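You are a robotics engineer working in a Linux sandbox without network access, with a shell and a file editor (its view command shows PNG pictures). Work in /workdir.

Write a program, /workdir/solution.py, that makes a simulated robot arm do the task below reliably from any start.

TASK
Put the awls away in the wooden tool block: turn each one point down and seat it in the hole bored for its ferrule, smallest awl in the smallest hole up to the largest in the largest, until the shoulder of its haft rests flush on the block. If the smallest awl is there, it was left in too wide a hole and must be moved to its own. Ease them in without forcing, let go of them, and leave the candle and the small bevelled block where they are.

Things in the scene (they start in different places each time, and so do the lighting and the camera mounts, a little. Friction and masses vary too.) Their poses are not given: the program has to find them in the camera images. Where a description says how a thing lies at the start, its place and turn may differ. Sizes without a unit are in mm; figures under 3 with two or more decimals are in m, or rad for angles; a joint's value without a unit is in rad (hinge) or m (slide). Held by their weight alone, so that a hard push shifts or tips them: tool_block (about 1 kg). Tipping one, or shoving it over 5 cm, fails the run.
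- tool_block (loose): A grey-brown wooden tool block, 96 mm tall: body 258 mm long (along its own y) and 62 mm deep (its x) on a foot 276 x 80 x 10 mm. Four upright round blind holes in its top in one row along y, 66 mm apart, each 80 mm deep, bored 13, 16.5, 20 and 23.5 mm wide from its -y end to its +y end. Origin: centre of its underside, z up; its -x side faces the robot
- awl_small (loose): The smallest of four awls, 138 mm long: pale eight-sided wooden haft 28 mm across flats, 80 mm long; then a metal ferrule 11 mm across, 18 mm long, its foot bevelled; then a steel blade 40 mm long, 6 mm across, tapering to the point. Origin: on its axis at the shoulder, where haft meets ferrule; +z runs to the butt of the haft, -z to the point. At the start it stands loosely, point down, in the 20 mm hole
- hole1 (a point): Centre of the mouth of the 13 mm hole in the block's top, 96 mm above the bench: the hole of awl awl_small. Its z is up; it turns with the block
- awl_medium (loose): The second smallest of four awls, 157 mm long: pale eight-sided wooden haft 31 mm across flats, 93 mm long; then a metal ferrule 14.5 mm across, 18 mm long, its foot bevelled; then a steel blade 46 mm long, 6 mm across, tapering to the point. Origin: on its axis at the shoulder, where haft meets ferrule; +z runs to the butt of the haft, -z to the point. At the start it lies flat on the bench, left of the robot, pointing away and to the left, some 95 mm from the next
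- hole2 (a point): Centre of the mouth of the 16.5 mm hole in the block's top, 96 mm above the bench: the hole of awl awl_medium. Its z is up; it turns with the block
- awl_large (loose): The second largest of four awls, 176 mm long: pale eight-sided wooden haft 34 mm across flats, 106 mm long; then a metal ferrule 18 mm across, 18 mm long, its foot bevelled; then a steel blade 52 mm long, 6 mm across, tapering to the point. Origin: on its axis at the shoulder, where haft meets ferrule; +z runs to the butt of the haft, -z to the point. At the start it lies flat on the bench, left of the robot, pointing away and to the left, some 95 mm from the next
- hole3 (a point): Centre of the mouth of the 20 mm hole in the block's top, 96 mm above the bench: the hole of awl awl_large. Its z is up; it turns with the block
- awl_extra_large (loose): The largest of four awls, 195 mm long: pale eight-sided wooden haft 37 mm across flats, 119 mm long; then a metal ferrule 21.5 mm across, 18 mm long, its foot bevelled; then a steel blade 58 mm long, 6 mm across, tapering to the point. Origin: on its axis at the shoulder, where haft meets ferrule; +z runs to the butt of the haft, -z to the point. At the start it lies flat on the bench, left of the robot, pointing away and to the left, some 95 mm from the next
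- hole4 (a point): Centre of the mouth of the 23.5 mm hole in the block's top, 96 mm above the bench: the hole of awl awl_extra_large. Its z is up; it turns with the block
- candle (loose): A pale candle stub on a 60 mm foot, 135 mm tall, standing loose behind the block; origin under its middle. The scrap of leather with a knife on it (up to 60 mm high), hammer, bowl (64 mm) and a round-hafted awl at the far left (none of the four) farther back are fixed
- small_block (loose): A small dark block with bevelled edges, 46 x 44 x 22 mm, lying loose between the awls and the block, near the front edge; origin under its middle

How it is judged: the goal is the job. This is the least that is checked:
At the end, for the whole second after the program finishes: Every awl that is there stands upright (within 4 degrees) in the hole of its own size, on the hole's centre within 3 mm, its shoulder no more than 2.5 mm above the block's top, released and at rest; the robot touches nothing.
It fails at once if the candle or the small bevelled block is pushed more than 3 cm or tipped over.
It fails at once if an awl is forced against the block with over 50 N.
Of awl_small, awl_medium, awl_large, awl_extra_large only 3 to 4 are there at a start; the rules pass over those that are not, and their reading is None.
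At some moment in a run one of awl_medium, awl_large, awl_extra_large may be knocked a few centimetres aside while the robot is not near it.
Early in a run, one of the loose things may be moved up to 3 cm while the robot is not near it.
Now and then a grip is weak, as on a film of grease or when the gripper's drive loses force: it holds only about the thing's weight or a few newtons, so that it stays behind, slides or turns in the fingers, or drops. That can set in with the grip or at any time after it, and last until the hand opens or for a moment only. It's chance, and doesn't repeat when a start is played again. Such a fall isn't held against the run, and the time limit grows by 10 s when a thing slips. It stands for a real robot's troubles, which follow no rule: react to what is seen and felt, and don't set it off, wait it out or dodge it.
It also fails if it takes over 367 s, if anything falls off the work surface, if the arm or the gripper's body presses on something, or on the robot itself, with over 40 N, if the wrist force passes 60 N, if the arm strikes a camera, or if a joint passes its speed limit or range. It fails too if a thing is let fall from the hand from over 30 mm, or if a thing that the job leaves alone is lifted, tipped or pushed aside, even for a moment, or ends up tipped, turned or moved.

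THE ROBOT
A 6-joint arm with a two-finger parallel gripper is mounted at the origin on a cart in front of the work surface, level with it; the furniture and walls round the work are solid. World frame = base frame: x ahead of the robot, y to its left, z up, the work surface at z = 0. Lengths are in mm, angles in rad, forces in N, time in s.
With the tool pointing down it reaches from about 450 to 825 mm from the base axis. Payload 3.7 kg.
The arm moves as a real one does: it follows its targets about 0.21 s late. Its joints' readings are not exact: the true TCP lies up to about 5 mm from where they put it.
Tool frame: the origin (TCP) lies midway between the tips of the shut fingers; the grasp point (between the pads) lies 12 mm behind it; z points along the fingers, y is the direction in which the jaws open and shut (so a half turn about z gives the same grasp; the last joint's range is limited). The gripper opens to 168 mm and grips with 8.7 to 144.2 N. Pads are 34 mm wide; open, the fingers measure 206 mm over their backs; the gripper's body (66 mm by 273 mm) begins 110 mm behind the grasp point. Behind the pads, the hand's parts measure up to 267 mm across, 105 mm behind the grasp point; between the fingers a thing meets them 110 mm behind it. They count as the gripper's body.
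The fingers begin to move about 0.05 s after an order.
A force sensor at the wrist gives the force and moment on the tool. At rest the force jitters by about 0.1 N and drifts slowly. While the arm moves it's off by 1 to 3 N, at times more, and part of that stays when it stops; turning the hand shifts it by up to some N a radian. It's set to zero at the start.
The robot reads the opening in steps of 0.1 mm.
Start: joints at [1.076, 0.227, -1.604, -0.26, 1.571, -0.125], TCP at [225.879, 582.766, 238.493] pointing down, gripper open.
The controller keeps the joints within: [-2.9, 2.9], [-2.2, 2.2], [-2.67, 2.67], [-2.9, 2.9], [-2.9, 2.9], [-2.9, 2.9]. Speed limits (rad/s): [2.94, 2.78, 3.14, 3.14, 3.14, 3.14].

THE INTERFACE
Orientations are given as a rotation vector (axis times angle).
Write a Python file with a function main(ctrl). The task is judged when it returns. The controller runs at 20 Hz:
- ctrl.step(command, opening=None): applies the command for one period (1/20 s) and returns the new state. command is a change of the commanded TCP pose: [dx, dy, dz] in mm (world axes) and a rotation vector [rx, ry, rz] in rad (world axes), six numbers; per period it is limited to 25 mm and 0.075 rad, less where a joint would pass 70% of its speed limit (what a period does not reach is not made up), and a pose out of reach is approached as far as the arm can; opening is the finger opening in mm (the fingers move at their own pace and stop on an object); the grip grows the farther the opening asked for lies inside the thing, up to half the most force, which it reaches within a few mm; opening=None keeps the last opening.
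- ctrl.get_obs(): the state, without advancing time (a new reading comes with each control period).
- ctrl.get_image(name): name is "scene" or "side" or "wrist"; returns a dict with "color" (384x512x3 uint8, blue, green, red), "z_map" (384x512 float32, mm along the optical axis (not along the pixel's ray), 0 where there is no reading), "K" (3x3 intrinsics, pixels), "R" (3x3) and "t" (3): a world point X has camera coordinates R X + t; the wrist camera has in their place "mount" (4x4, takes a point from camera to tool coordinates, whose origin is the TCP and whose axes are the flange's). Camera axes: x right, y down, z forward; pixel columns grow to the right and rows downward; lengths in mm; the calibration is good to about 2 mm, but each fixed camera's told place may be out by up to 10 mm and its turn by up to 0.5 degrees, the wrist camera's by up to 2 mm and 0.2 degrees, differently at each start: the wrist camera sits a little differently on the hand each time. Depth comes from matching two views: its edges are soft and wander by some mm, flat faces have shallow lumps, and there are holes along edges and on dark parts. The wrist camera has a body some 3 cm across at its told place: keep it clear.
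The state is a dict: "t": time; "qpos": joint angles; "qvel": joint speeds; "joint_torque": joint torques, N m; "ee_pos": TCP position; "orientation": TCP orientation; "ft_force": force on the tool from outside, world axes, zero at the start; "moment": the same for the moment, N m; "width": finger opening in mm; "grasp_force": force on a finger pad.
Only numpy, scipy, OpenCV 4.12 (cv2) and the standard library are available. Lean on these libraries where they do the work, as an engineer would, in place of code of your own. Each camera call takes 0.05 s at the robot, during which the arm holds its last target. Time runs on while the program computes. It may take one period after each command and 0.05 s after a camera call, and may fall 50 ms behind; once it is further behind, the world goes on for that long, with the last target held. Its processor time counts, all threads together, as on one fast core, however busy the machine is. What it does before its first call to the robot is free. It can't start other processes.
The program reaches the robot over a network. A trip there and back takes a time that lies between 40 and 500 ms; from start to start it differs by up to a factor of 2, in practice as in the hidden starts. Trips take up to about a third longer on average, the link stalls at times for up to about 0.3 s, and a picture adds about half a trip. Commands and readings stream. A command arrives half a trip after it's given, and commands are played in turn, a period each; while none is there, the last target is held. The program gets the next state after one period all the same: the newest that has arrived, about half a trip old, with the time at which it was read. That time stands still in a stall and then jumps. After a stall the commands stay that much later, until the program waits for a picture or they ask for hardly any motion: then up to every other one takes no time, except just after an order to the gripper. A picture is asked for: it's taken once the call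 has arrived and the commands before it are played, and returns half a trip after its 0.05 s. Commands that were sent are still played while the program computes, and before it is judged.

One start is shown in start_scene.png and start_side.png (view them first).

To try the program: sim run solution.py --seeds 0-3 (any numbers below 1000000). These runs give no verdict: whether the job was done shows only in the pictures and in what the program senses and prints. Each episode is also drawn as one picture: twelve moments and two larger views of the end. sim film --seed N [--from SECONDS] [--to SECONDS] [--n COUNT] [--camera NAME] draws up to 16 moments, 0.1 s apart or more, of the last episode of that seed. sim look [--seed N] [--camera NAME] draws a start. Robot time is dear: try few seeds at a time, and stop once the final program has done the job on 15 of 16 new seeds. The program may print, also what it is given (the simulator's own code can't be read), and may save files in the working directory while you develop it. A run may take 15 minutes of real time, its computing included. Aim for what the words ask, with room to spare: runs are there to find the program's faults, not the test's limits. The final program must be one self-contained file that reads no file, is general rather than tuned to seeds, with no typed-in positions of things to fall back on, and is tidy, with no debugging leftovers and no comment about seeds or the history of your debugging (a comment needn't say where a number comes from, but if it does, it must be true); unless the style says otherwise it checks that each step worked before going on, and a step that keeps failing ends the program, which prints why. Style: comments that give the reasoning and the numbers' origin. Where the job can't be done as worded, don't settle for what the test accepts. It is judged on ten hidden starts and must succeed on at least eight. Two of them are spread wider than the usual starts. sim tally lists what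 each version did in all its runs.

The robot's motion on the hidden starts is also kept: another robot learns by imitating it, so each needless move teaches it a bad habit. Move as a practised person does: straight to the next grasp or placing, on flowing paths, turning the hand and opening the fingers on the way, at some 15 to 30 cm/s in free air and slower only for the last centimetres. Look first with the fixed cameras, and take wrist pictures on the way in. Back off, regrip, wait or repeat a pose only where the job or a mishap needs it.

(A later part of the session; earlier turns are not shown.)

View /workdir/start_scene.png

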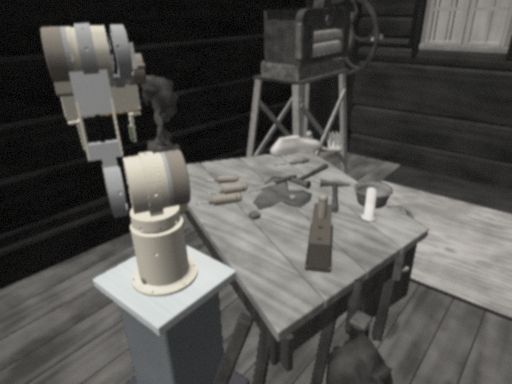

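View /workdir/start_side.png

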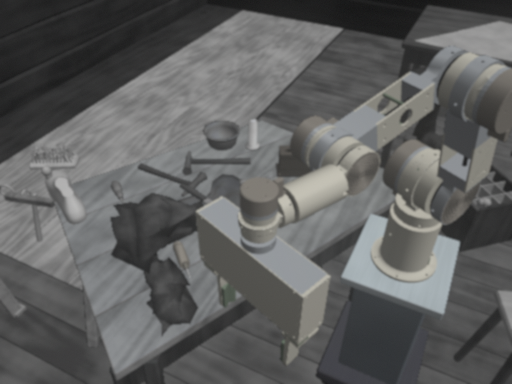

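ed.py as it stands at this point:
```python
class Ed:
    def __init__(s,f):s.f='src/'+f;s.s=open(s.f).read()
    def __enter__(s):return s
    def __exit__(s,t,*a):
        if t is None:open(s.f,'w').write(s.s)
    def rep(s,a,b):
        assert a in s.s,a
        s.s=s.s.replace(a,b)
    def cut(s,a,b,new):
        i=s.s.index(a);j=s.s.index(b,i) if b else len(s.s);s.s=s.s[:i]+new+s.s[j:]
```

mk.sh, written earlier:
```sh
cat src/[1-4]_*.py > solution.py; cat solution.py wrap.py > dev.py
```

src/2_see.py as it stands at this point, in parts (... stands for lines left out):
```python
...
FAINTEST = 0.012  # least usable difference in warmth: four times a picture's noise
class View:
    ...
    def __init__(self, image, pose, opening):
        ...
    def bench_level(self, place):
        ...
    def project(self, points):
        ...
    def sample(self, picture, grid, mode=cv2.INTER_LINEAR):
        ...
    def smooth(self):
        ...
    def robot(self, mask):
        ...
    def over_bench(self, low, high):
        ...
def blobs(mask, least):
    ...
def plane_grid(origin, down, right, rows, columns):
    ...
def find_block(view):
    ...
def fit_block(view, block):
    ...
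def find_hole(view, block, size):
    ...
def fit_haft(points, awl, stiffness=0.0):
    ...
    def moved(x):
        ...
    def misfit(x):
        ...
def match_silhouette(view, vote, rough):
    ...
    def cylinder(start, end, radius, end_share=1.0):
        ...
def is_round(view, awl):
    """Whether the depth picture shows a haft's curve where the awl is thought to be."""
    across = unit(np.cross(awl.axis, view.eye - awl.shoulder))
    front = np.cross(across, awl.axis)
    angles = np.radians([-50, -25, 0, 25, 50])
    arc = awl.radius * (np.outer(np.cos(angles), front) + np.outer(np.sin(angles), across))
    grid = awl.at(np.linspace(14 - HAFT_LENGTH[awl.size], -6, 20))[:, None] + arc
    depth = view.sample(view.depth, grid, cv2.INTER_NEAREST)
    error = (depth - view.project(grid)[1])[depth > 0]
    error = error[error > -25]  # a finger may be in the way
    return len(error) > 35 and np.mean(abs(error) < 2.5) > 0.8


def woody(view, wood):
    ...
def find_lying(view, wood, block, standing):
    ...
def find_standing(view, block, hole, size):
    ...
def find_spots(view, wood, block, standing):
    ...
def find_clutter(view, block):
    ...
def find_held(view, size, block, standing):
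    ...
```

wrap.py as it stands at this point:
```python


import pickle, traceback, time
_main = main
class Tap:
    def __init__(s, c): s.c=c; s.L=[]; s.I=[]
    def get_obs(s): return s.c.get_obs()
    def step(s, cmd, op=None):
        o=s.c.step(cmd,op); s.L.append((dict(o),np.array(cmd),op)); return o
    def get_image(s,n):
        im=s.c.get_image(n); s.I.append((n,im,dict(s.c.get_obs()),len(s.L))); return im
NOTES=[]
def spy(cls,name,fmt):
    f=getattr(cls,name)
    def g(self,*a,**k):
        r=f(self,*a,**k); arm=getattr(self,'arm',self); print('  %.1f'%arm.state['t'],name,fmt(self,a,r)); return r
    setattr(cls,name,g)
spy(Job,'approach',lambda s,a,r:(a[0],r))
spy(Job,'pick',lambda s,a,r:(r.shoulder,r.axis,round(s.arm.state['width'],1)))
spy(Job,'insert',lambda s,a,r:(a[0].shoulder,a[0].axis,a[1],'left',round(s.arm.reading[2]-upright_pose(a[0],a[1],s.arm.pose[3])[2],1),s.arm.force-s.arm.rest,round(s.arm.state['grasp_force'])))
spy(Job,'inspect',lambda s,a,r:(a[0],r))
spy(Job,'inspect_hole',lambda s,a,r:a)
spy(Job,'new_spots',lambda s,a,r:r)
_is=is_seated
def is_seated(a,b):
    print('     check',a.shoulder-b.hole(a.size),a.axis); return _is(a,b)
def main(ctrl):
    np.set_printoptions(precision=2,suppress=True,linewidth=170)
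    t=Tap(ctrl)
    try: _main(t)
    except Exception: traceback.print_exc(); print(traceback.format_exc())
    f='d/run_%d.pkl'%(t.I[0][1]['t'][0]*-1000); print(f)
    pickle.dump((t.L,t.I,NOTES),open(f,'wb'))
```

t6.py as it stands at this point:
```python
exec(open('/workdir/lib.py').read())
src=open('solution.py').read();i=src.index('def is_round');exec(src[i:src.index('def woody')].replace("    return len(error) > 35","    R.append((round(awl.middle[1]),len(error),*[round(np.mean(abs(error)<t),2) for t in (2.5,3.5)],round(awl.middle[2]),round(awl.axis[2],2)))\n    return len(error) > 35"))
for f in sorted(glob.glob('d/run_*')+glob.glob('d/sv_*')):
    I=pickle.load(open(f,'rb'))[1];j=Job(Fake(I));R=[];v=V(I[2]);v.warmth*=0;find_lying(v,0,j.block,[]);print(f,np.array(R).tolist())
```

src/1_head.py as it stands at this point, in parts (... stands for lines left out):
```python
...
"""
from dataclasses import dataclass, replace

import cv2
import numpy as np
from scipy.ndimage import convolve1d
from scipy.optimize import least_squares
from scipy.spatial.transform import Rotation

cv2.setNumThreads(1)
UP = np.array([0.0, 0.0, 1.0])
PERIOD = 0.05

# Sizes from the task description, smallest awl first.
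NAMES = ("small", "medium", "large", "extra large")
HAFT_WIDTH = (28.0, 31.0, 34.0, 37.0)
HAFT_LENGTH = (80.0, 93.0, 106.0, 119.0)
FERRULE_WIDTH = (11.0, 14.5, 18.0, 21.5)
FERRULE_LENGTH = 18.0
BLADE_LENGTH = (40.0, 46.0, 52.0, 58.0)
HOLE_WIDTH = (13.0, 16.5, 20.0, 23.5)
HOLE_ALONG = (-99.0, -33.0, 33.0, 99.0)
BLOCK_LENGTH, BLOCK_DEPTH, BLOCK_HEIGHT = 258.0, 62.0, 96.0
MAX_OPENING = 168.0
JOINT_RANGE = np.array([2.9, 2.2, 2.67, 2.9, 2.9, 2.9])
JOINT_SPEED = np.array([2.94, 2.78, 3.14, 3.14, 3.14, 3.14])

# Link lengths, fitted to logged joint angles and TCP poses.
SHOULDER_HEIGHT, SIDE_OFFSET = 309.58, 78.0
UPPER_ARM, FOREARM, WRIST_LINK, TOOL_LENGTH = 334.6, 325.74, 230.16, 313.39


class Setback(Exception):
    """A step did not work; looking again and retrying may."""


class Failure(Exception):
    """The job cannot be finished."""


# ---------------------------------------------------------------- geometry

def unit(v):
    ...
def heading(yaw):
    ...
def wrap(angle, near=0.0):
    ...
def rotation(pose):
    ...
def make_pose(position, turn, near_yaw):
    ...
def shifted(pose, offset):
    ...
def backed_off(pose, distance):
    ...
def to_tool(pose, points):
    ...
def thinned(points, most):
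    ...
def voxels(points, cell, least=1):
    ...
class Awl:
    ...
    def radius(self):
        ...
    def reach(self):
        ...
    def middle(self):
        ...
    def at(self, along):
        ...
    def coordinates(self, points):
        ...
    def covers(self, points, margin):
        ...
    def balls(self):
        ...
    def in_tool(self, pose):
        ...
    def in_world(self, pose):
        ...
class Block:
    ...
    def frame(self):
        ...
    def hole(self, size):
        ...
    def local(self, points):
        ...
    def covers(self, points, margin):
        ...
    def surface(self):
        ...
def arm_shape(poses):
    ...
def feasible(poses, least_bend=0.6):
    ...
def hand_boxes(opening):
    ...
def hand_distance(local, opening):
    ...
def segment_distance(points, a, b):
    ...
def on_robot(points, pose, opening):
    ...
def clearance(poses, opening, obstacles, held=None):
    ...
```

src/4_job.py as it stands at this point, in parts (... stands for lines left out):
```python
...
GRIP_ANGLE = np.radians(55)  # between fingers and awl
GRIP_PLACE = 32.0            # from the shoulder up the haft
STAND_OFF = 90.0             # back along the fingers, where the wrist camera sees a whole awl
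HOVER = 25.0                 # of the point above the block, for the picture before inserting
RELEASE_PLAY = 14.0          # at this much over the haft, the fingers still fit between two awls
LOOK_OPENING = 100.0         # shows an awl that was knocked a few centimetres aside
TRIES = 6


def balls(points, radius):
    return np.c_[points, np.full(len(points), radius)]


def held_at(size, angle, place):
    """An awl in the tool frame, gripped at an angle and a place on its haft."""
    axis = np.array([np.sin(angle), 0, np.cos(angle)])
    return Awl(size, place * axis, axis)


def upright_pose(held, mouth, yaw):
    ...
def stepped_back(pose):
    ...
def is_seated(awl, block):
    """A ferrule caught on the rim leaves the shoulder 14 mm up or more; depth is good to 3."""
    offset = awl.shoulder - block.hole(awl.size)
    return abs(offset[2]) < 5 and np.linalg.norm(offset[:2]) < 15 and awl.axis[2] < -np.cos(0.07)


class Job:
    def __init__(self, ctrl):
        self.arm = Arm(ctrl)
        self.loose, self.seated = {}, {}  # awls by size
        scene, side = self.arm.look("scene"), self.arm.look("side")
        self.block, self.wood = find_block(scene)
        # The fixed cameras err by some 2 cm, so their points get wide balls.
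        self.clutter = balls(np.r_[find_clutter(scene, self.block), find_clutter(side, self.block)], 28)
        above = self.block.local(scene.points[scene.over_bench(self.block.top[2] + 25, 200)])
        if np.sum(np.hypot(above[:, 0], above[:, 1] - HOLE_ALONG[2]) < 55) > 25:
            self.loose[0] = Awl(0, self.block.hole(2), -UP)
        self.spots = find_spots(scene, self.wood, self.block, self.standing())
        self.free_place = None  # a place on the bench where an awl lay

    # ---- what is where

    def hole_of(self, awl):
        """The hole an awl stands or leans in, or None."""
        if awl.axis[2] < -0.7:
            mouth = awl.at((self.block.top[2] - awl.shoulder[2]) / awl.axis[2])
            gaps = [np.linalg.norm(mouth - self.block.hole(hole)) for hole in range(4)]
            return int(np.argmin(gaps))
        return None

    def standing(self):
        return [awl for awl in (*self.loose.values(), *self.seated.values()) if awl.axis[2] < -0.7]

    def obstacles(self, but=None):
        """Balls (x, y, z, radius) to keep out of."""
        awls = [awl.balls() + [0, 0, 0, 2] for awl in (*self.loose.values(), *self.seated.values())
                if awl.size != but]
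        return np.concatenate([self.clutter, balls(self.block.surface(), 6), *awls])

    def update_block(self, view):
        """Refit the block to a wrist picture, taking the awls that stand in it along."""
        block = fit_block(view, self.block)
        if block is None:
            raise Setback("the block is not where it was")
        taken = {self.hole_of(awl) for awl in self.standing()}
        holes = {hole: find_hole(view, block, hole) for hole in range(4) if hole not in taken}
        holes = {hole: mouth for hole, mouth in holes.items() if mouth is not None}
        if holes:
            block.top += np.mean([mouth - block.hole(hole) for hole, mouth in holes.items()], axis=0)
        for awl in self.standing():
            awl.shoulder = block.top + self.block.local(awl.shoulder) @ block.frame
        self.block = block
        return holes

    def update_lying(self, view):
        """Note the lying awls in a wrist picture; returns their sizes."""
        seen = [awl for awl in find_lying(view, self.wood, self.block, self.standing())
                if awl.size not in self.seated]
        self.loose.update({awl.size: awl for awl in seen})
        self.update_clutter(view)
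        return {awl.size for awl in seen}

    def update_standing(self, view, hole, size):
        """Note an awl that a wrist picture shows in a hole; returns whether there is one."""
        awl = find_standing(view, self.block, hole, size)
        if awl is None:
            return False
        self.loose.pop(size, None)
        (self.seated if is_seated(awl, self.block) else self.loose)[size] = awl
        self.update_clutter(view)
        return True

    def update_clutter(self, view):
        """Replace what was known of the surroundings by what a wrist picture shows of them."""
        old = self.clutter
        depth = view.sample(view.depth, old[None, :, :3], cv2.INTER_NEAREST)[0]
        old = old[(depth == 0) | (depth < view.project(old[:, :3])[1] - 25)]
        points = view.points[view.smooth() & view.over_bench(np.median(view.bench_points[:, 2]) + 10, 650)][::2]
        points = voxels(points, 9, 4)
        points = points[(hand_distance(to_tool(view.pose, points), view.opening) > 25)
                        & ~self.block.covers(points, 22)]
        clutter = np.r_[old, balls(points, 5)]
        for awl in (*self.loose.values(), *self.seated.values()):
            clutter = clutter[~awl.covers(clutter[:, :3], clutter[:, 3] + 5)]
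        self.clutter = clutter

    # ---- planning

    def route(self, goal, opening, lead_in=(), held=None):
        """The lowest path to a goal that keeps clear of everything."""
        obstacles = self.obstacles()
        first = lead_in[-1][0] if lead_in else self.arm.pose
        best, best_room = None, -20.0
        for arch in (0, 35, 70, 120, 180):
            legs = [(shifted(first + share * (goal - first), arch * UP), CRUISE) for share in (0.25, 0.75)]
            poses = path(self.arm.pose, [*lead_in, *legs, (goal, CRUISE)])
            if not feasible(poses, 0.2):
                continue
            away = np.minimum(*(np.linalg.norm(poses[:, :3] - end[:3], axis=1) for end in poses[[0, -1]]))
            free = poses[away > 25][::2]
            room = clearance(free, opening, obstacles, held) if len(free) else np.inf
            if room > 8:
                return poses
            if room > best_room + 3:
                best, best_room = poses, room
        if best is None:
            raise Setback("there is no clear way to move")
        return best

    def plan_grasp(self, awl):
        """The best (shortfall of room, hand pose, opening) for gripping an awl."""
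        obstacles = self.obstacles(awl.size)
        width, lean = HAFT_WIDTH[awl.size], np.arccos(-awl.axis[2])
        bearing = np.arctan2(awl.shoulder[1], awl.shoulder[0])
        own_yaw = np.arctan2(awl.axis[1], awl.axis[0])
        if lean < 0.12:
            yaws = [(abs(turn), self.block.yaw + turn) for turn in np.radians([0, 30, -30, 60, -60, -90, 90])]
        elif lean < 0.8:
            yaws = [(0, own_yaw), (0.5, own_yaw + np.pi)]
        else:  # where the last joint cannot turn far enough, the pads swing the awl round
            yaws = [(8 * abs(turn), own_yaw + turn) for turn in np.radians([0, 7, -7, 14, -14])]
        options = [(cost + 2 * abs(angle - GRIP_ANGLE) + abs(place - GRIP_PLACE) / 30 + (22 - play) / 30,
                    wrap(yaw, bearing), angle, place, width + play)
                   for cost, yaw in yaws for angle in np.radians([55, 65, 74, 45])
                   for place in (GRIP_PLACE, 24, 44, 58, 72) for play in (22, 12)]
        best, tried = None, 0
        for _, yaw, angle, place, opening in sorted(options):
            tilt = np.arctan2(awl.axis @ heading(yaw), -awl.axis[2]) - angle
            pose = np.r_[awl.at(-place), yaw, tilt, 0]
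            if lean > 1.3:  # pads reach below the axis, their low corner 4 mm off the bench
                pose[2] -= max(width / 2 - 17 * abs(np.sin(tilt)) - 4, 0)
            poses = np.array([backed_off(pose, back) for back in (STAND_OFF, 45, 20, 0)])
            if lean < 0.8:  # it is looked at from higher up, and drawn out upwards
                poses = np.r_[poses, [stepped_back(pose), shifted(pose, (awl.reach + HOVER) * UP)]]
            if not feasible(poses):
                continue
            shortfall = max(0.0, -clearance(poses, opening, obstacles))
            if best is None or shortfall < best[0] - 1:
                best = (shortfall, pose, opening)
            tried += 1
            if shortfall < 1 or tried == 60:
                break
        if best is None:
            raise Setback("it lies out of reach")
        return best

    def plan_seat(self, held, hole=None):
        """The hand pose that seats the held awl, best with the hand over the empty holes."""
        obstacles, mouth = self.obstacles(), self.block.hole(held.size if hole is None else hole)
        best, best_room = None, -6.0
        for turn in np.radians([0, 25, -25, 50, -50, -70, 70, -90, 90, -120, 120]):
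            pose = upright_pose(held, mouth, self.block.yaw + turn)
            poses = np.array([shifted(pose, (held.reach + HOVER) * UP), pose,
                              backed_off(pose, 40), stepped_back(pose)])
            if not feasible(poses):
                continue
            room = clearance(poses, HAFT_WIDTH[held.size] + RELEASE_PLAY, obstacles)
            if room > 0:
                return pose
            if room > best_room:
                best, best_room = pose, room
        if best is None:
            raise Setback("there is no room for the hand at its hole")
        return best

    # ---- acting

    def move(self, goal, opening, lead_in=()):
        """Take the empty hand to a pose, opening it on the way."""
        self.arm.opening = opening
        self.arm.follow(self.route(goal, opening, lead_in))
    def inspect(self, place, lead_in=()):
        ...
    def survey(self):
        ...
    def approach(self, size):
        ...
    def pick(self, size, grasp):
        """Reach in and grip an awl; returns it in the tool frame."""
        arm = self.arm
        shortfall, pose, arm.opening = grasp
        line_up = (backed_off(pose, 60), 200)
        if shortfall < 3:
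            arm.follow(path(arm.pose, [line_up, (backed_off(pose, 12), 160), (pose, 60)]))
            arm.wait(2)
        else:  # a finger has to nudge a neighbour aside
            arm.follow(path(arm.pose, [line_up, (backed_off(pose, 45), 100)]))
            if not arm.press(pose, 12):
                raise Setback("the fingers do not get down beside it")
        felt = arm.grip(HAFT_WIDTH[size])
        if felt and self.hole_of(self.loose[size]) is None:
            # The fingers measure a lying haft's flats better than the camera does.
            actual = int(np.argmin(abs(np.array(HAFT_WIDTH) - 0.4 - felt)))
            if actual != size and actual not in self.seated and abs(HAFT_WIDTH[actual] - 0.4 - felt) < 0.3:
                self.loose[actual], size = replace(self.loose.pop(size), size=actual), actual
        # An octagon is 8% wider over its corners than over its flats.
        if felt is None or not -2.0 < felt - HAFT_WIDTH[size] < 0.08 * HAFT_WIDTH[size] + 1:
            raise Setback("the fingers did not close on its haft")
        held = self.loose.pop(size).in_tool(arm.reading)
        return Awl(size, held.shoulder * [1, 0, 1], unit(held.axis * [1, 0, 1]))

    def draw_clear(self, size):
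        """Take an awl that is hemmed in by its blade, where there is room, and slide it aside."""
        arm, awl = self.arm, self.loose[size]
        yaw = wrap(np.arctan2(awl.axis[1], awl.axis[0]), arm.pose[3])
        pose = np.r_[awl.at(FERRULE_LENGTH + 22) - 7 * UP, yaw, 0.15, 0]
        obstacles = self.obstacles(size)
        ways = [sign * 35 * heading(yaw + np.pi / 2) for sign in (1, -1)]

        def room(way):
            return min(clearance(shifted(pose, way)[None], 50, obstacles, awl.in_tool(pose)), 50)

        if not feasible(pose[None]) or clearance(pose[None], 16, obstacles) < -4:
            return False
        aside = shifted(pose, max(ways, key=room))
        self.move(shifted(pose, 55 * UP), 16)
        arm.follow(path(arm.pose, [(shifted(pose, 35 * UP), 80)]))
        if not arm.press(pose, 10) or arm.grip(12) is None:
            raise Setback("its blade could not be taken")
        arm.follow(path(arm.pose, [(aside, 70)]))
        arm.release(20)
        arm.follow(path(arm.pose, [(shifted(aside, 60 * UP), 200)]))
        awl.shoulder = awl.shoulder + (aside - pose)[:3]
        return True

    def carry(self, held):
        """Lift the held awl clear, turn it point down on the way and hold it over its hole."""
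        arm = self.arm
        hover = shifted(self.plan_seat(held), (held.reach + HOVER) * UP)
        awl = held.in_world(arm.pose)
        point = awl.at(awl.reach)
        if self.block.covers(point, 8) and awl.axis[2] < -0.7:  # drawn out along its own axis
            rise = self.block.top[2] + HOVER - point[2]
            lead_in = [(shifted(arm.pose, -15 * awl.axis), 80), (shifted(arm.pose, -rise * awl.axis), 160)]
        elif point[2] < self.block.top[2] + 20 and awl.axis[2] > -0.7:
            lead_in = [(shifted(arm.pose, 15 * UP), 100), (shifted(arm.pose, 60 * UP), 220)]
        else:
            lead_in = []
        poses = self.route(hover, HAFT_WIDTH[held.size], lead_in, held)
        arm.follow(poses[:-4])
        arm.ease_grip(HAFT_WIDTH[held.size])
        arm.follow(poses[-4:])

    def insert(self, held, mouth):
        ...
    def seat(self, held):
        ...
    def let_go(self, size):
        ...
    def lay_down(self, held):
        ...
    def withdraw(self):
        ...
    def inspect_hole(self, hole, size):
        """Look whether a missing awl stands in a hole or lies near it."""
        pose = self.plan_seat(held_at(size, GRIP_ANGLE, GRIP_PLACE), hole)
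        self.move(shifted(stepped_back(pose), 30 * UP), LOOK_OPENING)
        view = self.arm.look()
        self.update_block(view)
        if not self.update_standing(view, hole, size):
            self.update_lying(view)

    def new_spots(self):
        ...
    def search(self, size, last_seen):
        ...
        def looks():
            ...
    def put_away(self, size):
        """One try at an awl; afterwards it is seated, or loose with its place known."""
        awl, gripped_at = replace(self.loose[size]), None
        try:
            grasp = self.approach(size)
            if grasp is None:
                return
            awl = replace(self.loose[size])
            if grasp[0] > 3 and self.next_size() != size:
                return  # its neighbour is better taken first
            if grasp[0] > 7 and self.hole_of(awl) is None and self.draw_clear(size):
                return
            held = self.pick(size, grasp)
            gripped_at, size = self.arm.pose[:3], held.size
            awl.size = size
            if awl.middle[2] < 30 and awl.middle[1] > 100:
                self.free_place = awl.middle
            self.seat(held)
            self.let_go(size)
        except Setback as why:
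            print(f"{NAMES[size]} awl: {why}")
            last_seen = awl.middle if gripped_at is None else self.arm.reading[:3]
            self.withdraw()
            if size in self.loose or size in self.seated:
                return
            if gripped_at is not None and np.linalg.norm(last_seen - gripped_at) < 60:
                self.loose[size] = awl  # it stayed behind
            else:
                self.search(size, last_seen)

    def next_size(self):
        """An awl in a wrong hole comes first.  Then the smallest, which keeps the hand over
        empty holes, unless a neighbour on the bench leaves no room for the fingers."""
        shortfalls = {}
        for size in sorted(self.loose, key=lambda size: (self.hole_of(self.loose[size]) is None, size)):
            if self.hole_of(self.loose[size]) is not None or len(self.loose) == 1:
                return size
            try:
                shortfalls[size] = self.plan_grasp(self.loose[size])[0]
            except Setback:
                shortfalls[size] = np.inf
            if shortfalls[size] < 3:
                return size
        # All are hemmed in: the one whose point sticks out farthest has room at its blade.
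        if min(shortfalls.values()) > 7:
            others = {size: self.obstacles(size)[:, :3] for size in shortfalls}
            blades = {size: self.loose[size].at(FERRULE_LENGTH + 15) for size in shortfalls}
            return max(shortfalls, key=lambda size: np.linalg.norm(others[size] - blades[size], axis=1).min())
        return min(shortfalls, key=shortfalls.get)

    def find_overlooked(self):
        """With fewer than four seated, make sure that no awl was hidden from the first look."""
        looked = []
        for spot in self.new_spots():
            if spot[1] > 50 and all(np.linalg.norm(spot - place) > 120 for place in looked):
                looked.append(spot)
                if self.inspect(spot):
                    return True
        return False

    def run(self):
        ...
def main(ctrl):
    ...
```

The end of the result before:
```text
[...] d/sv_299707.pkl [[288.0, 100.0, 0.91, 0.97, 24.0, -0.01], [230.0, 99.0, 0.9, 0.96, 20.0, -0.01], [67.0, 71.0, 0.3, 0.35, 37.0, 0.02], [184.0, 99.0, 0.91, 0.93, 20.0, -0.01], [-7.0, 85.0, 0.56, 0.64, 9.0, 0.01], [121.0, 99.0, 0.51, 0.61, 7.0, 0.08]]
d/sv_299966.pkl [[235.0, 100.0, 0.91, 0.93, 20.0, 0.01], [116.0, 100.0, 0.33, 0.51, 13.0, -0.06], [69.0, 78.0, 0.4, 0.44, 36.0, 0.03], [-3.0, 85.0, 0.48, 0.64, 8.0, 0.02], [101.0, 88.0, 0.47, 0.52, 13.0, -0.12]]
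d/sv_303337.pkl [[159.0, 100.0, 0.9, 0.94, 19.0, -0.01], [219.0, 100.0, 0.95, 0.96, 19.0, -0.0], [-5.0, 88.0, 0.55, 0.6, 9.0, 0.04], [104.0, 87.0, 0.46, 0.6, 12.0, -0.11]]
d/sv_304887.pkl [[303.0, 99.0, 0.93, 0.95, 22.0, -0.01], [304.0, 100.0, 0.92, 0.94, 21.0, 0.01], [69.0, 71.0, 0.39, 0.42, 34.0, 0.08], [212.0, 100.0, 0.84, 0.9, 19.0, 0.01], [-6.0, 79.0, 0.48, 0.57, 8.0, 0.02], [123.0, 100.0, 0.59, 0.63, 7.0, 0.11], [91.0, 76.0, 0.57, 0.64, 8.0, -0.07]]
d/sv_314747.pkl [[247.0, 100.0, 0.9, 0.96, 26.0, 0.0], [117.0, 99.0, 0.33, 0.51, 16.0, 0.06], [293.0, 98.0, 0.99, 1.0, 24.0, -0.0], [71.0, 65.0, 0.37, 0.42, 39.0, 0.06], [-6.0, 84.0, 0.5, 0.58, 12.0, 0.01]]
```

```bash
cd /workdir; sed -i 's/np.mean(abs(error) < 2.5) > 0.8/np.mean(abs(error) < 3.5) > 0.76  # awls gave 0.89 or more, leather 0.64/' src/2_see.py; sed -i "s/^def is_seated(a,b):/def is_seated(a,b):\n    if np.linalg.norm(a.shoulder-b.hole(a.size))>60: return _is(a,b)/" wrap.py; sh mk.sh; cat > r.sh <<'E'
sim run dev.py --seeds $1 2>&1 | sed 's/array//g;s/np.float64//g;s/, dtype=float32//g;s/  */ /g' | grep -v -e printed: -e "drawn, pic"
E
sh r.sh 33; sh r.sh 26;sh r.sh 19; sh r.sh 8
```

```text
seed 33: ran (48.33 s, 0.47 s of it while the program computed)
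 peaks (forces smoothed over 0.04 s; joint_speed as a share of its limit): {'wrist_N': 6.67, 'joint_speed': 0.47}
 3.7 inspect (([544.68, 251.61, 19.33]), {2, 3})
 6.6 approach (0, (0.0, ([ 468.71, -283.45, 129.7 , 0.43, -0.78, 0. ]), 50.0))
 8.3 pick (([22.51, 0. , 23.55]), ([0.71, 0. , 0.71]), 27.4)
 15.1 insert (([22.18, 0.89, 23.37]), ([ 0.71, -0. , 0.7 ]), ([ 349.47, -341.84, 97.55]), 'left', (1.2), ([-0.31, 0.63, 0.34]), 23)
 check [-2.12 -2.78 -0.57] [-0. 0.01 -1. ]
 small awl seated at 16.6 s
 20.0 approach (2, (0.0, ([531.43, 219.33, 18.6 , 2.6 , 0.61, 0. ]), 56.0))
 21.8 pick (([27.85, -0. , 16.66]), ([ 0.82, -0. , 0.57]), 33.6)
 30.3 insert (([26.21, 0.94, 15.66]), ([ 0.82, -0. , 0.58]), ([ 468.6 , -284.34, 96.39]), 'left', (1.4), ([-0.59, 0.55, 0.44]), 20)
 check [-3.61 -5.71 -0.34] [ 0.01 -0. -1. ]
 large awl seated at 31.7 s
 34.9 approach (3, (0.0, ([525.16, 342.15, 18.82, 2.5 , 0.61, 0. ]), 59.0))
 36.6 pick (([28.62, -0. , 15.45]), ([ 0.82, -0. , 0.57]), 36.6)
 44.8 insert (([28.29, 1.86, 15.41]), ([0.82, 0.01, 0.58]), ([ 527.98, -256.11, 96.63]), 'left', (1.3), ([-0.2 , -0.07, 0.27]), 22)
 check [-5.2 -5.96 -0.42] [ 0.02 -0.01 -1. ]
 extra large awl seated at 46.3 s
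 46.9 new_spots []
 done: every awl found is seated
 d/run_299660.pkl
1 run
seed 26: ran (156.37 s, 0.51 s of it while the program computed)
 peaks (forces smoothed over 0.04 s; joint_speed as a share of its limit): {'wrist_N': 20.64, 'joint_speed': 0.55}
 3.8 inspect (([535.85, 405.64, 17.51]), {1, 2})
 7.3 approach (0, (0.0, ([ 446.52, -310.5 , 130.29, 0.58, -0.96, 0. ]), 50.0))
 9.2 pick (([26.13, 0. , 19.27]), ([0.82, 0. , 0.57]), 28.2)
 16.4 insert (([24.67, 0.82, 17.14]), ([0.83, 0.01, 0.56]), ([ 336.89, -384.11, 100.38]), 'left', (1.2), ([ 0.11, 0.07, -0.01]), 49)
 check [-3.34 -4.98 -0.06] [-0. -0. -1.]
 small awl seated at 17.9 s
 22.4 approach (2, ((0.31269073486328125), ([483.83, 389.36, 16.71, 2.96, 0.61, 0. ]), 56.0))
 24.2 pick (([21.44, -0. , 11.95]), ([ 0.82, -0. , 0.57]), 33.6)
 33.4 insert (([21.09, 0.44, 11.71]), ([0.82, 0. , 0.58]), ([ 446.63, -311.77, 99.29]), 'left', (1.3), ([ 0.07, -0.37, -0.19]), 21)
 check [-5.49 -4.45 0.08] [ 0.01 -0.01 -1. ]
 large awl seated at 35.0 s
 38.8 approach (1, (0.0, ([561.76, 418.57, 14.04, 2.72, 0.44, 0. ]), 53.0))
 40.5 pick (([30.73, -0. , 10.78]), ([ 0.91, -0. , 0.42]), 30.7)
 medium awl: it had to be laid down for a new grip
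 59.0 approach (1, (0.0, ([576.77, 413.87, 16.93, 2.38, 0.61, 0. ]), 53.0))
 60.9 pick (([26.8, -0. , 18.2]), ([ 0.82, -0. , 0.57]), 30.5)
 medium awl: it had to be laid down for a new grip
 79.0 approach (1, (0.0, ([587.72, 406.75, 17.01, 2.35, 0.61, 0. ]), 53.0))
 80.7 pick (([26.83, -0. , 17.96]), ([ 0.82, -0. , 0.57]), 30.5)
 medium awl: it had to be laid down for a new grip
 98.0 approach (1, (0.0, ([599.42, 399.06, 17.09, 2.32, 0.61, 0. ]), 53.0))
 99.8 pick (([26.76, -0. , 18.1 ]), ([ 0.82, -0. , 0.57]), 30.5)
 medium awl: it had to be laid down for a new grip
 117.2 approach (1, (0.0, ([610.85, 390.69, 17. , 2.32, 0.61, 0. ]), 53.0))
 118.9 pick (([26.8 , -0. , 18.04]), ([ 0.82, -0. , 0.57]), 30.5)
 medium awl: it had to be laid down for a new grip
 136.4 approach (1, (0.0, ([621.87, 382.6 , 17.05, 2.3 , 0.61, 0. ]), 53.0))
 138.1 pick (([26.79, -0. , 18.01]), ([ 0.82, -0. , 0.57]), 30.5)
 medium awl: it had to be laid down for a new grip
 stopped: the medium awl is not in its hole after 6 tries
 d/run_281162.pkl
1 run
seed 19: ran (121.5 s, 1.16 s of it while the program computed)
 peaks (forces smoothed over 0.04 s; joint_speed as a share of its limit): {'wrist_N': 31.24, 'joint_speed': 0.57}
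 4.0 inspect (([575.39, 262.42, 8.63]), {1, 2, 3})
 6.8 approach (0, (0.0, ([ 535.24, -241.55, 130.65, 0.72, -0.79, 0. ]), 50.0))
 8.6 pick (([22.48, 0. , 23.76]), ([0.71, 0. , 0.71]), 27.6)
 15.6 insert (([22.88, 0.25, 23.26]), ([0.71, 0.01, 0.7 ]), ([ 438.97, -331.79, 98.4 ]), 'left', (0.6), ([ 0.25, -0.3 , -0.05]), 30)
 check [-1.78 -0.62 -0.17] [-0. 0.02 -1. ]
 small awl seated at 17.1 s
 20.2 approach (1, ((22.786775939941407), ([536.03, 206.33, 15.04, 2.22, 0.61, 0. ]), 43.0))
 22.2 approach (2, (0.0, ([645.49, 300.32, 17.34, 2.38, 0.61, 0. ]), 56.0))
 24.0 pick (([21.27, -0. , 12.06]), ([ 0.82, -0. , 0.57]), 33.6)
 32.2 insert (([21.24, 0.22, 12.96]), ([0.81, 0. , 0.58]), ([ 537.76, -243.11, 97.97]), 'left', (1.3), ([ 0.18, -0.32, 0.2 ]), 21)
 check [-2.71 -5.55 -1.81] [ 0.01 0.01 -1. ]
 large awl seated at 33.7 s
 37.1 approach (3, ((13.125390991210939), ([575.24, 219.92, 18.06, 2.31, 0.79, 0. ]), 59.0))
 45.0 pick (([52.12, -0. , 49.3 ]), ([0.71, 0. , 0.71]), 36.6)
 53.1 insert (([50.41, -0.33, 46.57]), ([ 0.71, -0. , 0.71]), ([ 586.37, -199.03, 96.97]), 'left', (3.1), ([-2.47, 1.67, 8.2 ]), 21)
 check [-2.72 -5.25 2.36] [ 0.01 0. -1. ]
 extra large awl seated at 54.7 s
 57.5 approach (1, (0.0, ([487.1 , 250.8 , 15.13, 2.49, 0.61, 0. ]), 53.0))
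 59.4 pick (([26.95, -0. , 17.9 ]), ([ 0.82, -0. , 0.57]), 30.5)
 medium awl: there is no room for the hand at its hole; it is still held, trying again
 medium awl: there is no room for the hand at its hole; it is still held, trying again
 medium awl: there is no room for the hand at its hole; it is still held, trying again
 medium awl: there is no room for the hand at its hole; it is still held, trying again
 medium awl: it had to be laid down for a new grip
 70.8 approach (1, (0.0, ([500.61, 243.34, 15.52, 2.21, 0.61, 0. ]), 53.0))
 72.7 pick (([26.77, -0. , 17.7 ]), ([ 0.82, -0. , 0.57]), 30.5)
 medium awl: there is no room for the hand at its hole; it is still held, trying again
 medium awl: there is no room for the hand at its hole; it is still held, trying again
 medium awl: there is no room for the hand at its hole; it is still held, trying again
 medium awl: there is no room for the hand at its hole; it is still held, trying again
 medium awl: it had to be laid down for a new grip
 83.5 approach (1, (0.0, ([511.68, 232.99, 15.76, 2.17, 0.61, 0. ]), 53.0))
 85.2 pick (([26.75, -0. , 18.05]), ([ 0.82, -0. , 0.57]), 30.5)
 medium awl: there is no room for the hand at its hole; it is still held, trying again
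 medium awl: there is no room for the hand at its hole; it is still held, trying again
 medium awl: there is no room for the hand at its hole; it is still held, trying again
 medium awl: there is no room for the hand at its hole; it is still held, trying again
 medium awl: it had to be laid down for a new grip
 96.2 approach (1, (0.0, ([522.3 , 222.95, 15.68, 2.15, 0.61, 0. ]), 53.0))
 97.9 pick (([26.72, -0. , 17.91]), ([ 0.82, -0. , 0.57]), 30.5)
 medium awl: there is no room for the hand at its hole; it is still held, trying again
 medium awl: there is no room for the hand at its hole; it is still held, trying again
 medium awl: there is no room for the hand at its hole; it is still held, trying again
 medium awl: there is no room for the hand at its hole; it is still held, trying again
 medium awl: it had to be laid down for a new grip
 108.7 approach (1, (0.0, ([531.72, 212.37, 15.74, 2.13, 0.61, 0. ]), 53.0))
 110.3 pick (([26.73, -0. , 18.01]), ([ 0.82, -0. , 0.57]), 30.5)
 medium awl: there is no room for the hand at its hole; it is still held, trying again
 medium awl: there is no room for the hand at its hole; it is still held, trying again
 medium awl: there is no room for the hand at its hole; it is still held, trying again
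 medium awl: there is no room for the hand at its hole; it is still held, trying again
 medium awl: it had to be laid down for a new grip
 stopped: the medium awl is not in its hole after 6 tries
 d/run_286251.pkl
1 run
seed 8: ran (46.2 s, 0.28 s of it while the program computed)
 peaks (forces smoothed over 0.04 s; joint_speed as a share of its limit): {'wrist_N': 6.87, 'joint_speed': 0.47}
 4.0 inspect (([605.97, 259.57, 22.56]), {1, 3})
 6.3 approach (0, (0.0, ([ 414.69, -119.61, 130.59, 1.25, -0.96, 0. ]), 50.0))
 8.1 pick (([26.31, 0. , 19.41]), ([0.82, 0. , 0.57]), 27.9)
 14.6 insert (([26.23, 1.18, 19.28]), ([0.82, 0.02, 0.57]), ([ 373.1 , -245.3 , 99.56]), 'left', (1.3), ([ 0.32, -0.11, -0.36]), 42)
 check [ 0.88 -5.6 -1.1 ] [ 0.02 -0.01 -1. ]
 small awl seated at 16.0 s
 19.0 approach (1, ((2.7247565917968757), ([665.14, 276.37, 21.59, 2.1 , 0.79, 0. ]), 53.0))
 20.9 pick (([50.26, -0. , 51.71]), ([ 0.71, -0. , 0.71]), 29.8)
 29.0 insert (([47.7 , -0.38, 49.76]), ([ 0.71, -0.01, 0.71]), ([ 394.09, -182.73, 100.1 ]), 'left', (1.7), ([-1.03, 0.49, 6.99]), 14)
 check [ 0.82 -0.24 0.03] [-0. 0. -1.]
 medium awl seated at 30.4 s
 33.3 approach (3, (0.0, ([567.37, 336.99, 20.17, 2.33, 0.61, 0. ]), 59.0))
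 35.0 pick (([28.52, -0. , 15.45]), ([ 0.82, -0. , 0.57]), 36.6)
 42.9 insert (([26.64, 0.94, 15.54]), ([0.82, 0.01, 0.58]), ([436. , -57.82, 99.6 ]), 'left', (0.8), ([0.07, 0.12, 0.08]), 21)
 check [ 0.04 -8.87 -3.18] [ 0.03 -0.01 -1. ]
 extra large awl seated at 44.3 s
 44.8 new_spots [([ 652.11, -359.48, 18.4 ])]
 done: every awl found is seated
 d/run_314747.pkl
1 run
```

```bash
cd /workdir; python3 - <<'E'
exec(open('/workdir/lib.py').read())
T=[]
for n,ts in ((281162,(3.8,22.4,38.8,44.5)),(286251,(4,20.2,22.2,37.1)),(314747,(4,19,24,33.3))):
    L,I,_=load(n);t=np.array([e[2]['t'] for e in I]);print(t.round(1));r=[]
    for x in ts:
        e=I[np.argmin(abs(t-x))];im=cv2.convertScaleAbs(e[1]['color'],alpha=1.3);v=V(e)
        if v.pose[1]>0:
          for a in find_lying(v,.08,Block(np.array([500,-300,100.]),1),[]):
            for q in v.project(a.at(np.array([-HAFT_LENGTH[a.size],0,a.reach])))[0]:cv2.circle(im,tuple(int(round(x)) for x in q),2,(0,0,255),-1)
        else:print(v.pose,find_held(v,1,Block(np.array([500,-300,100.]),1),[]))
        r.append(im)
    T.append(np.hstack(r))
cv2.imwrite('d/v.png',np.vstack(T))
E
```

View /workdir/d/v.png

```text
[  0.3   0.7   3.8   7.3  11.6  18.   22.4  28.6  35.   38.8  45.3  50.5  59.   65.8  71.1  79.   85.5  90.6  98.  104.6 109.8 117.2 123.7 128.9
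 136.4 143.3 148.4]
[ 388.92 -348.69  221.65    0.58   -1.13   -0.  ] (Awl(size=1, shoulder=array([22.01,  0.75,  5.73]), axis=array([0.91, 0.  , 0.42])), np.False_)
[  0.3   0.6   4.    6.8  10.8  17.1  20.2  22.2  27.8  33.7  37.1  48.5  54.7  57.5  63.3  70.8  76.3  83.5  88.7  96.2 101.4 108.6 113.9]
[ 0.2  0.5  4.   6.4 10.3 16.  19.  24.6 30.4 33.3 38.2 44.3 44.6 44.8]
[ 394.75 -181.25  261.35    1.25   -0.78   -0.  ] (Awl(size=1, shoulder=array([47.7 , -0.38, 49.76]), axis=array([ 0.71, -0.01,  0.71])), np.True_)
```

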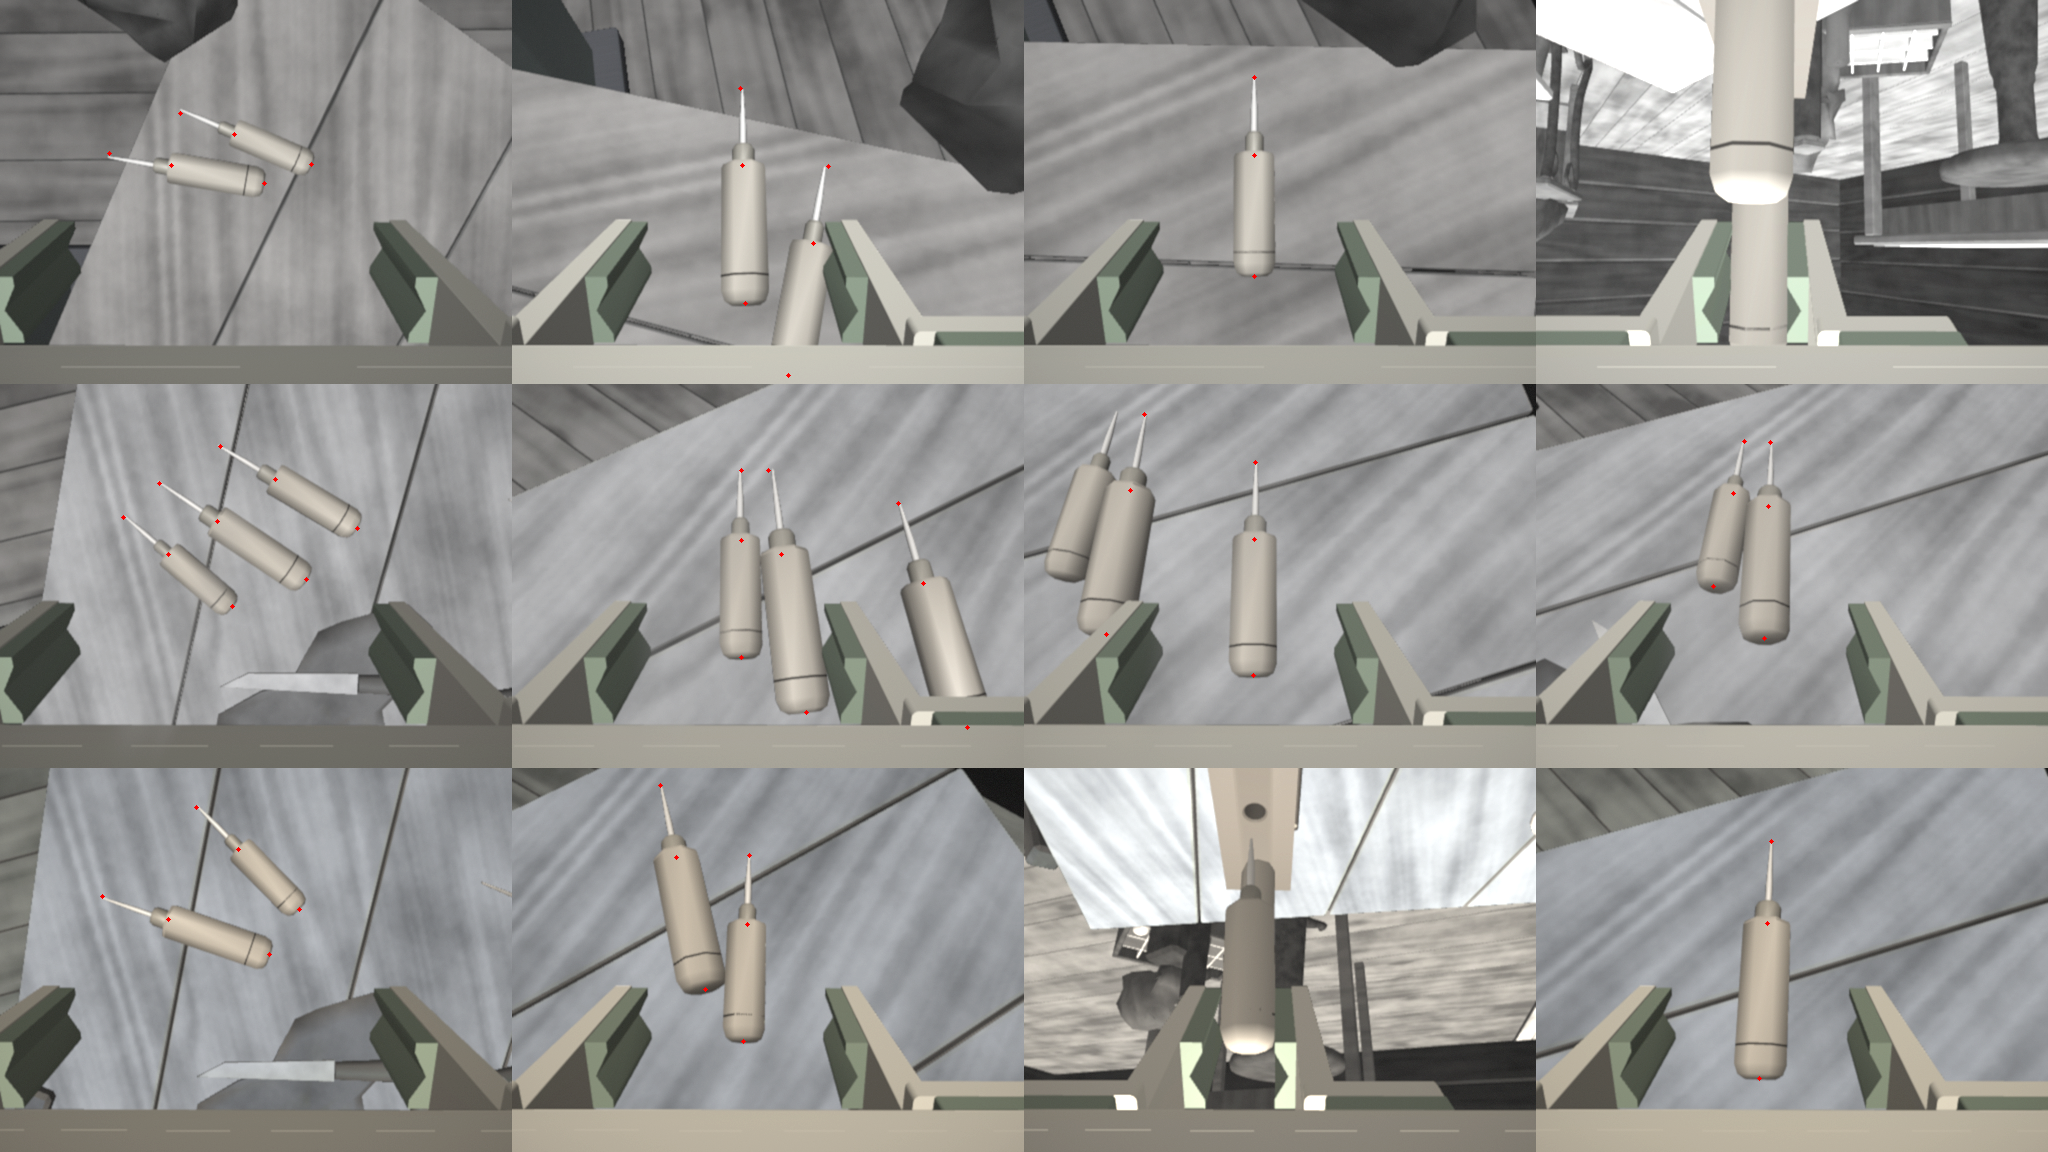

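```bash
cd /workdir; python3 - <<'E'
from ed import Ed
with Ed('1_head.py') as e:
    e.rep("\n\n\nclass Setback","\nCAMERA = np.array([99.0, 16.5, -220.0])  # the wrist camera's told place, in the tool frame\n\n\nclass Setback")
with Ed('4_job.py') as e:
    e.cut("        best, tried = None, 0","        if best is None:\n            raise Setback(\"it lies",'''        best, tried, seatable = None, 0, {}
        for _, yaw, angle, place, opening in sorted(options):
            tilt = np.arctan2(awl.axis @ heading(yaw), -awl.axis[2]) - angle
            pose = np.r_[awl.at(-place), yaw, tilt, 0]
            if lean > 1.3:  # pads reach below the axis, their low corner 4 mm off the bench
                pose[2] -= max(width / 2 - 17 * abs(np.sin(tilt)) - 4, 0)
            poses = np.array([backed_off(pose, back) for back in (STAND_OFF, 45, 20, 0)])
            if lean < 0.8:  # it is looked at from higher up, and drawn out upwards
                poses = np.r_[poses, [stepped_back(pose), shifted(pose, (awl.reach + HOVER) * UP)]]
            if not feasible(poses):
                continue
            shortfall = max(0.0, -clearance(poses, opening, obstacles))
            if best is None or shortfall < best[0] - 1:
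                if (angle, place) not in seatable:
                    seatable[angle, place] = self.plan_seat(held_at(awl.size, angle, place))[0] > -3
                if not seatable[angle, place]:
                    continue
                best = (shortfall, pose, opening)
            tried += 1
            if best[0] < 1 or tried == 60:
                break
''')
    e.rep('raise Setback("it lies out of reach")','raise Setback("no grip on it is within reach")')
    e.rep("np.radians([55, 65, 74, 45])","np.radians([55, 65, 74, 45, 35])")
    e.cut("    def plan_seat","    # ---- acting",'''    def plan_seat(self, held, hole=None, extra=()):
        """(Room, hand pose) for seating the held awl, best with the hand over the empty holes."""
        obstacles = np.concatenate([self.obstacles(held.size), *(awl.balls() for awl in extra)])
        tall = obstacles[obstacles[:, 2] > self.block.top[2] + 5]
        mouth = self.block.hole(held.size if hole is None else hole)
        bearing = np.arctan2(mouth[1], mouth[0])
        best = (-np.inf, None)
        for turn in np.radians([0, 25, -25, 50, -50, 75, -75, 90, -90, 110, -110, -140, 180]):
            pose = upright_pose(held, mouth, wrap(self.block.yaw + turn, bearing))
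            hover = shifted(pose, (held.reach + HOVER) * UP)
            poses = np.array([hover, pose, backed_off(pose, 40), stepped_back(pose)])
            if not feasible(poses):
                continue
            room = clearance(poses, HAFT_WIDTH[held.size] + RELEASE_PLAY, obstacles)
            eye = hover[:3] + rotation(hover).apply(CAMERA)
            for seen in (mouth, mouth + held.reach * UP):  # hole and ferrule must be in sight
                room = np.min(segment_distance(tall[:, :3], eye, seen) - tall[:, 3] - 10, initial=room)
            if room > best[0]:
                best = (room, pose)
            if room > 2:
                break
        return best

    def seat_pose(self, held, hole=None):
        room, pose = self.plan_seat(held, hole)
        if room < -6:
            raise Setback("there is no room for the hand at the hole")
        return pose

''')
    e.rep("shifted(self.plan_seat(held), (","shifted(self.seat_pose(held), (")
    e.rep("pose = self.plan_seat(held_at(size, GRIP_ANGLE, GRIP_PLACE), hole)","pose = self.seat_pose(held_at(size, np.radians(45), GRIP_PLACE), hole)")
    e.cut("    def draw_clear","    def carry",'''    def plan_slide(self, size):
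        """(Awl, hand pose, width, room, shift) for parting an awl from what hems it in, or None.

        The awl or its neighbour is taken from above wherever the fingers fit, be it by the
        butt or the blade, and slid sideways: rather outwards, away from the bench's edge.
        """
        target, best, best_merit = self.loose[size], None, -np.inf
        for awl in self.loose.values():
            if abs(awl.axis[2]) > 0.2 or (awl is not target and gap(awl.balls(), target.balls()) > 30):
                continue
            obstacles, length = self.obstacles(awl.size), HAFT_LENGTH[awl.size]
            yaw = wrap(np.arctan2(awl.axis[1], awl.axis[0]), self.arm.pose[3])
            ways = [sign * 35 * heading(yaw + np.pi / 2) for sign in (1, -1)]
            gains = [min(gap(awl.balls() + np.r_[way, 0], obstacles), 30)
                     + 8 * unit(way) @ unit(awl.shoulder) for way in ways]
            places = (-length / 2, -20, 25 - length, 8 - length, FERRULE_LENGTH + 22, awl.reach - 8)
            for rank, along in enumerate(places):
                width = HAFT_WIDTH[awl.size] if along < 0 else 5.0
                for turn in (0, -np.pi):
                    pose = np.r_[awl.at(along) - 7 * UP, yaw + turn, 0.1, 0]
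                    if feasible(pose[None]):
                        room = clearance(pose[None], width + 12, obstacles)
                        merit = 5 * min(room, 1) + max(gains) - 2 * rank + 3 * turn
                        if room > -5 and merit > best_merit:
                            best, best_merit = (awl, pose, width, room, ways[np.argmax(gains)]), merit
        return best

    def slide(self, awl, pose, width, room, shift):
        arm = self.arm
        self.move(shifted(pose, 55 * UP), width + 12)
        if room > -2:
            arm.follow(path(arm.pose, [(pose, 80)]))
        else:
            arm.follow(path(arm.pose, [(shifted(pose, 32 * UP), 80)]))
            if not arm.press(pose, 10):
                raise Setback("the fingers do not get down to part it from its neighbour")
        if arm.grip(max(width, 12)) is None:
            raise Setback("the fingers missed while parting it from its neighbour")
        arm.follow(path(arm.pose, [(shifted(pose, shift), 80)]))
        arm.release(width + 16)
        awl.shoulder = awl.shoulder + shift
        arm.follow(path(arm.pose, [(shifted(arm.pose, 60 * UP), 200)]))

    def carry''')
    e.rep("def held_at(",'''def gap(some, others):
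    """Least distance between two sets of balls."""
    return (cdist(some[:, :3], others[:, :3]) - some[:, 3:] - others[:, 3]).min()


def held_at(''')
    e.cut("            if grasp[0] > 3 and self.next_size()","            held = self.pick",'''            if grasp[0] > TIGHT and self.hole_of(awl) is None:
                if self.next_size() != size:
                    return  # its neighbour is better taken first
                if plan := self.plan_slide(size):
                    self.slide(*plan)
                    return
''')
    e.rep("        if shortfall < 3:\n","        if shortfall <= TIGHT:\n")
    e.rep("TRIES = 6","TIGHT = 3.0                  # shortfall of room that the margins round a finger still absorb\nTRIES = 6")
    e.cut("    def next_size","    def find_overlooked",'''    def next_size(self):
        """An awl in a wrong hole comes first; then the smallest, which keeps the hand over empty
        holes.  If that one is hemmed in, another may go first if it leaves room at the block."""
        order = sorted(self.loose, key=lambda size: (self.hole_of(self.loose[size]) is None, size))
        if len(order) == 1 or self.hole_of(self.loose[order[0]]) is not None:
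            return order[0]
        for i, size in enumerate(order):
            placed = [Awl(other, self.block.hole(other), -UP) for other in order[:i + 1]]
            if all(self.plan_seat(held_at(awl.size, GRIP_ANGLE, GRIP_PLACE), extra=placed[:k] + placed[i:])[0] > 2
                   for k, awl in enumerate(placed[:i])):
                try:
                    if self.plan_grasp(self.loose[size])[0] <= TIGHT:
                        return size
                except Setback:
                    continue
        return order[0]

''')
with Ed('1_head.py') as e:
    e.rep("from scipy.spatial.transform","from scipy.spatial.distance import cdist\nfrom scipy.spatial.transform")
with Ed('../wrap.py') as e:
    e.rep("spy(Job,'inspect_hole'","spy(Job,'plan_slide',lambda s,a,r:r)\nspy(Job,'inspect_hole'")
E
sh mk.sh; cat > t7.py <<'E'
exec(open('/workdir/lib.py').read())
for f in sorted(glob.glob('d/run_*')+glob.glob('d/sv_*')):
    I=pickle.load(open(f,'rb'))[1];j=Job(Fake(I));j.loose={};r=[]
    for size,others in((1,(0,2,3)),(2,(0,1,3)),(1,(0,3))):
        j.seated={k:Awl(k,j.block.hole(k),-UP) for k in others}
        for ang in(55,45,35):
            room,p=j.plan_seat(held_at(size,np.radians(ang),32));r.append('%5.1f/%4s'%(room,'-' if p is None else round(np.degrees(p[3]-j.block.yaw))))
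        r.append('|')
    print(f[2:12],j.block.top[:2].round(),round(j.block.yaw,2),*r)
for n,t0 in((286251,20.2),(281162,3.8),(299144,20.1)):
    L,I,_=load(n);j=Job(Fake(I));j.update_lying(V(I[2]));del j.loose[0];j.seated[0]=Awl(0,j.block.hole(0),-UP)
    v=V(I[np.argmin([abs(e[2]['t']-t0) for e in I])]);j.update_lying(v);j.arm.pose=v.pose;t=time.time();k=j.next_size();print(k,time.time()-t,j.plan_slide(min(j.loose)),time.time()-t)
E
python3 t7.py
```

```text
Traceback (most recent call last):
  File "/workdir/t7.py", line 1, in <module>
    exec(open('/workdir/lib.py').read())
    ~~~~^^^^^^^^^^^^^^^^^^^^^^^^^^^^^^^^
  File "<string>", line 1, in <module>
  File "<string>", line 2, in <module>
  File "<string>", line 1115
    def carry    def carry(self, held):
                 ^^^
SyntaxError: expected '('
```

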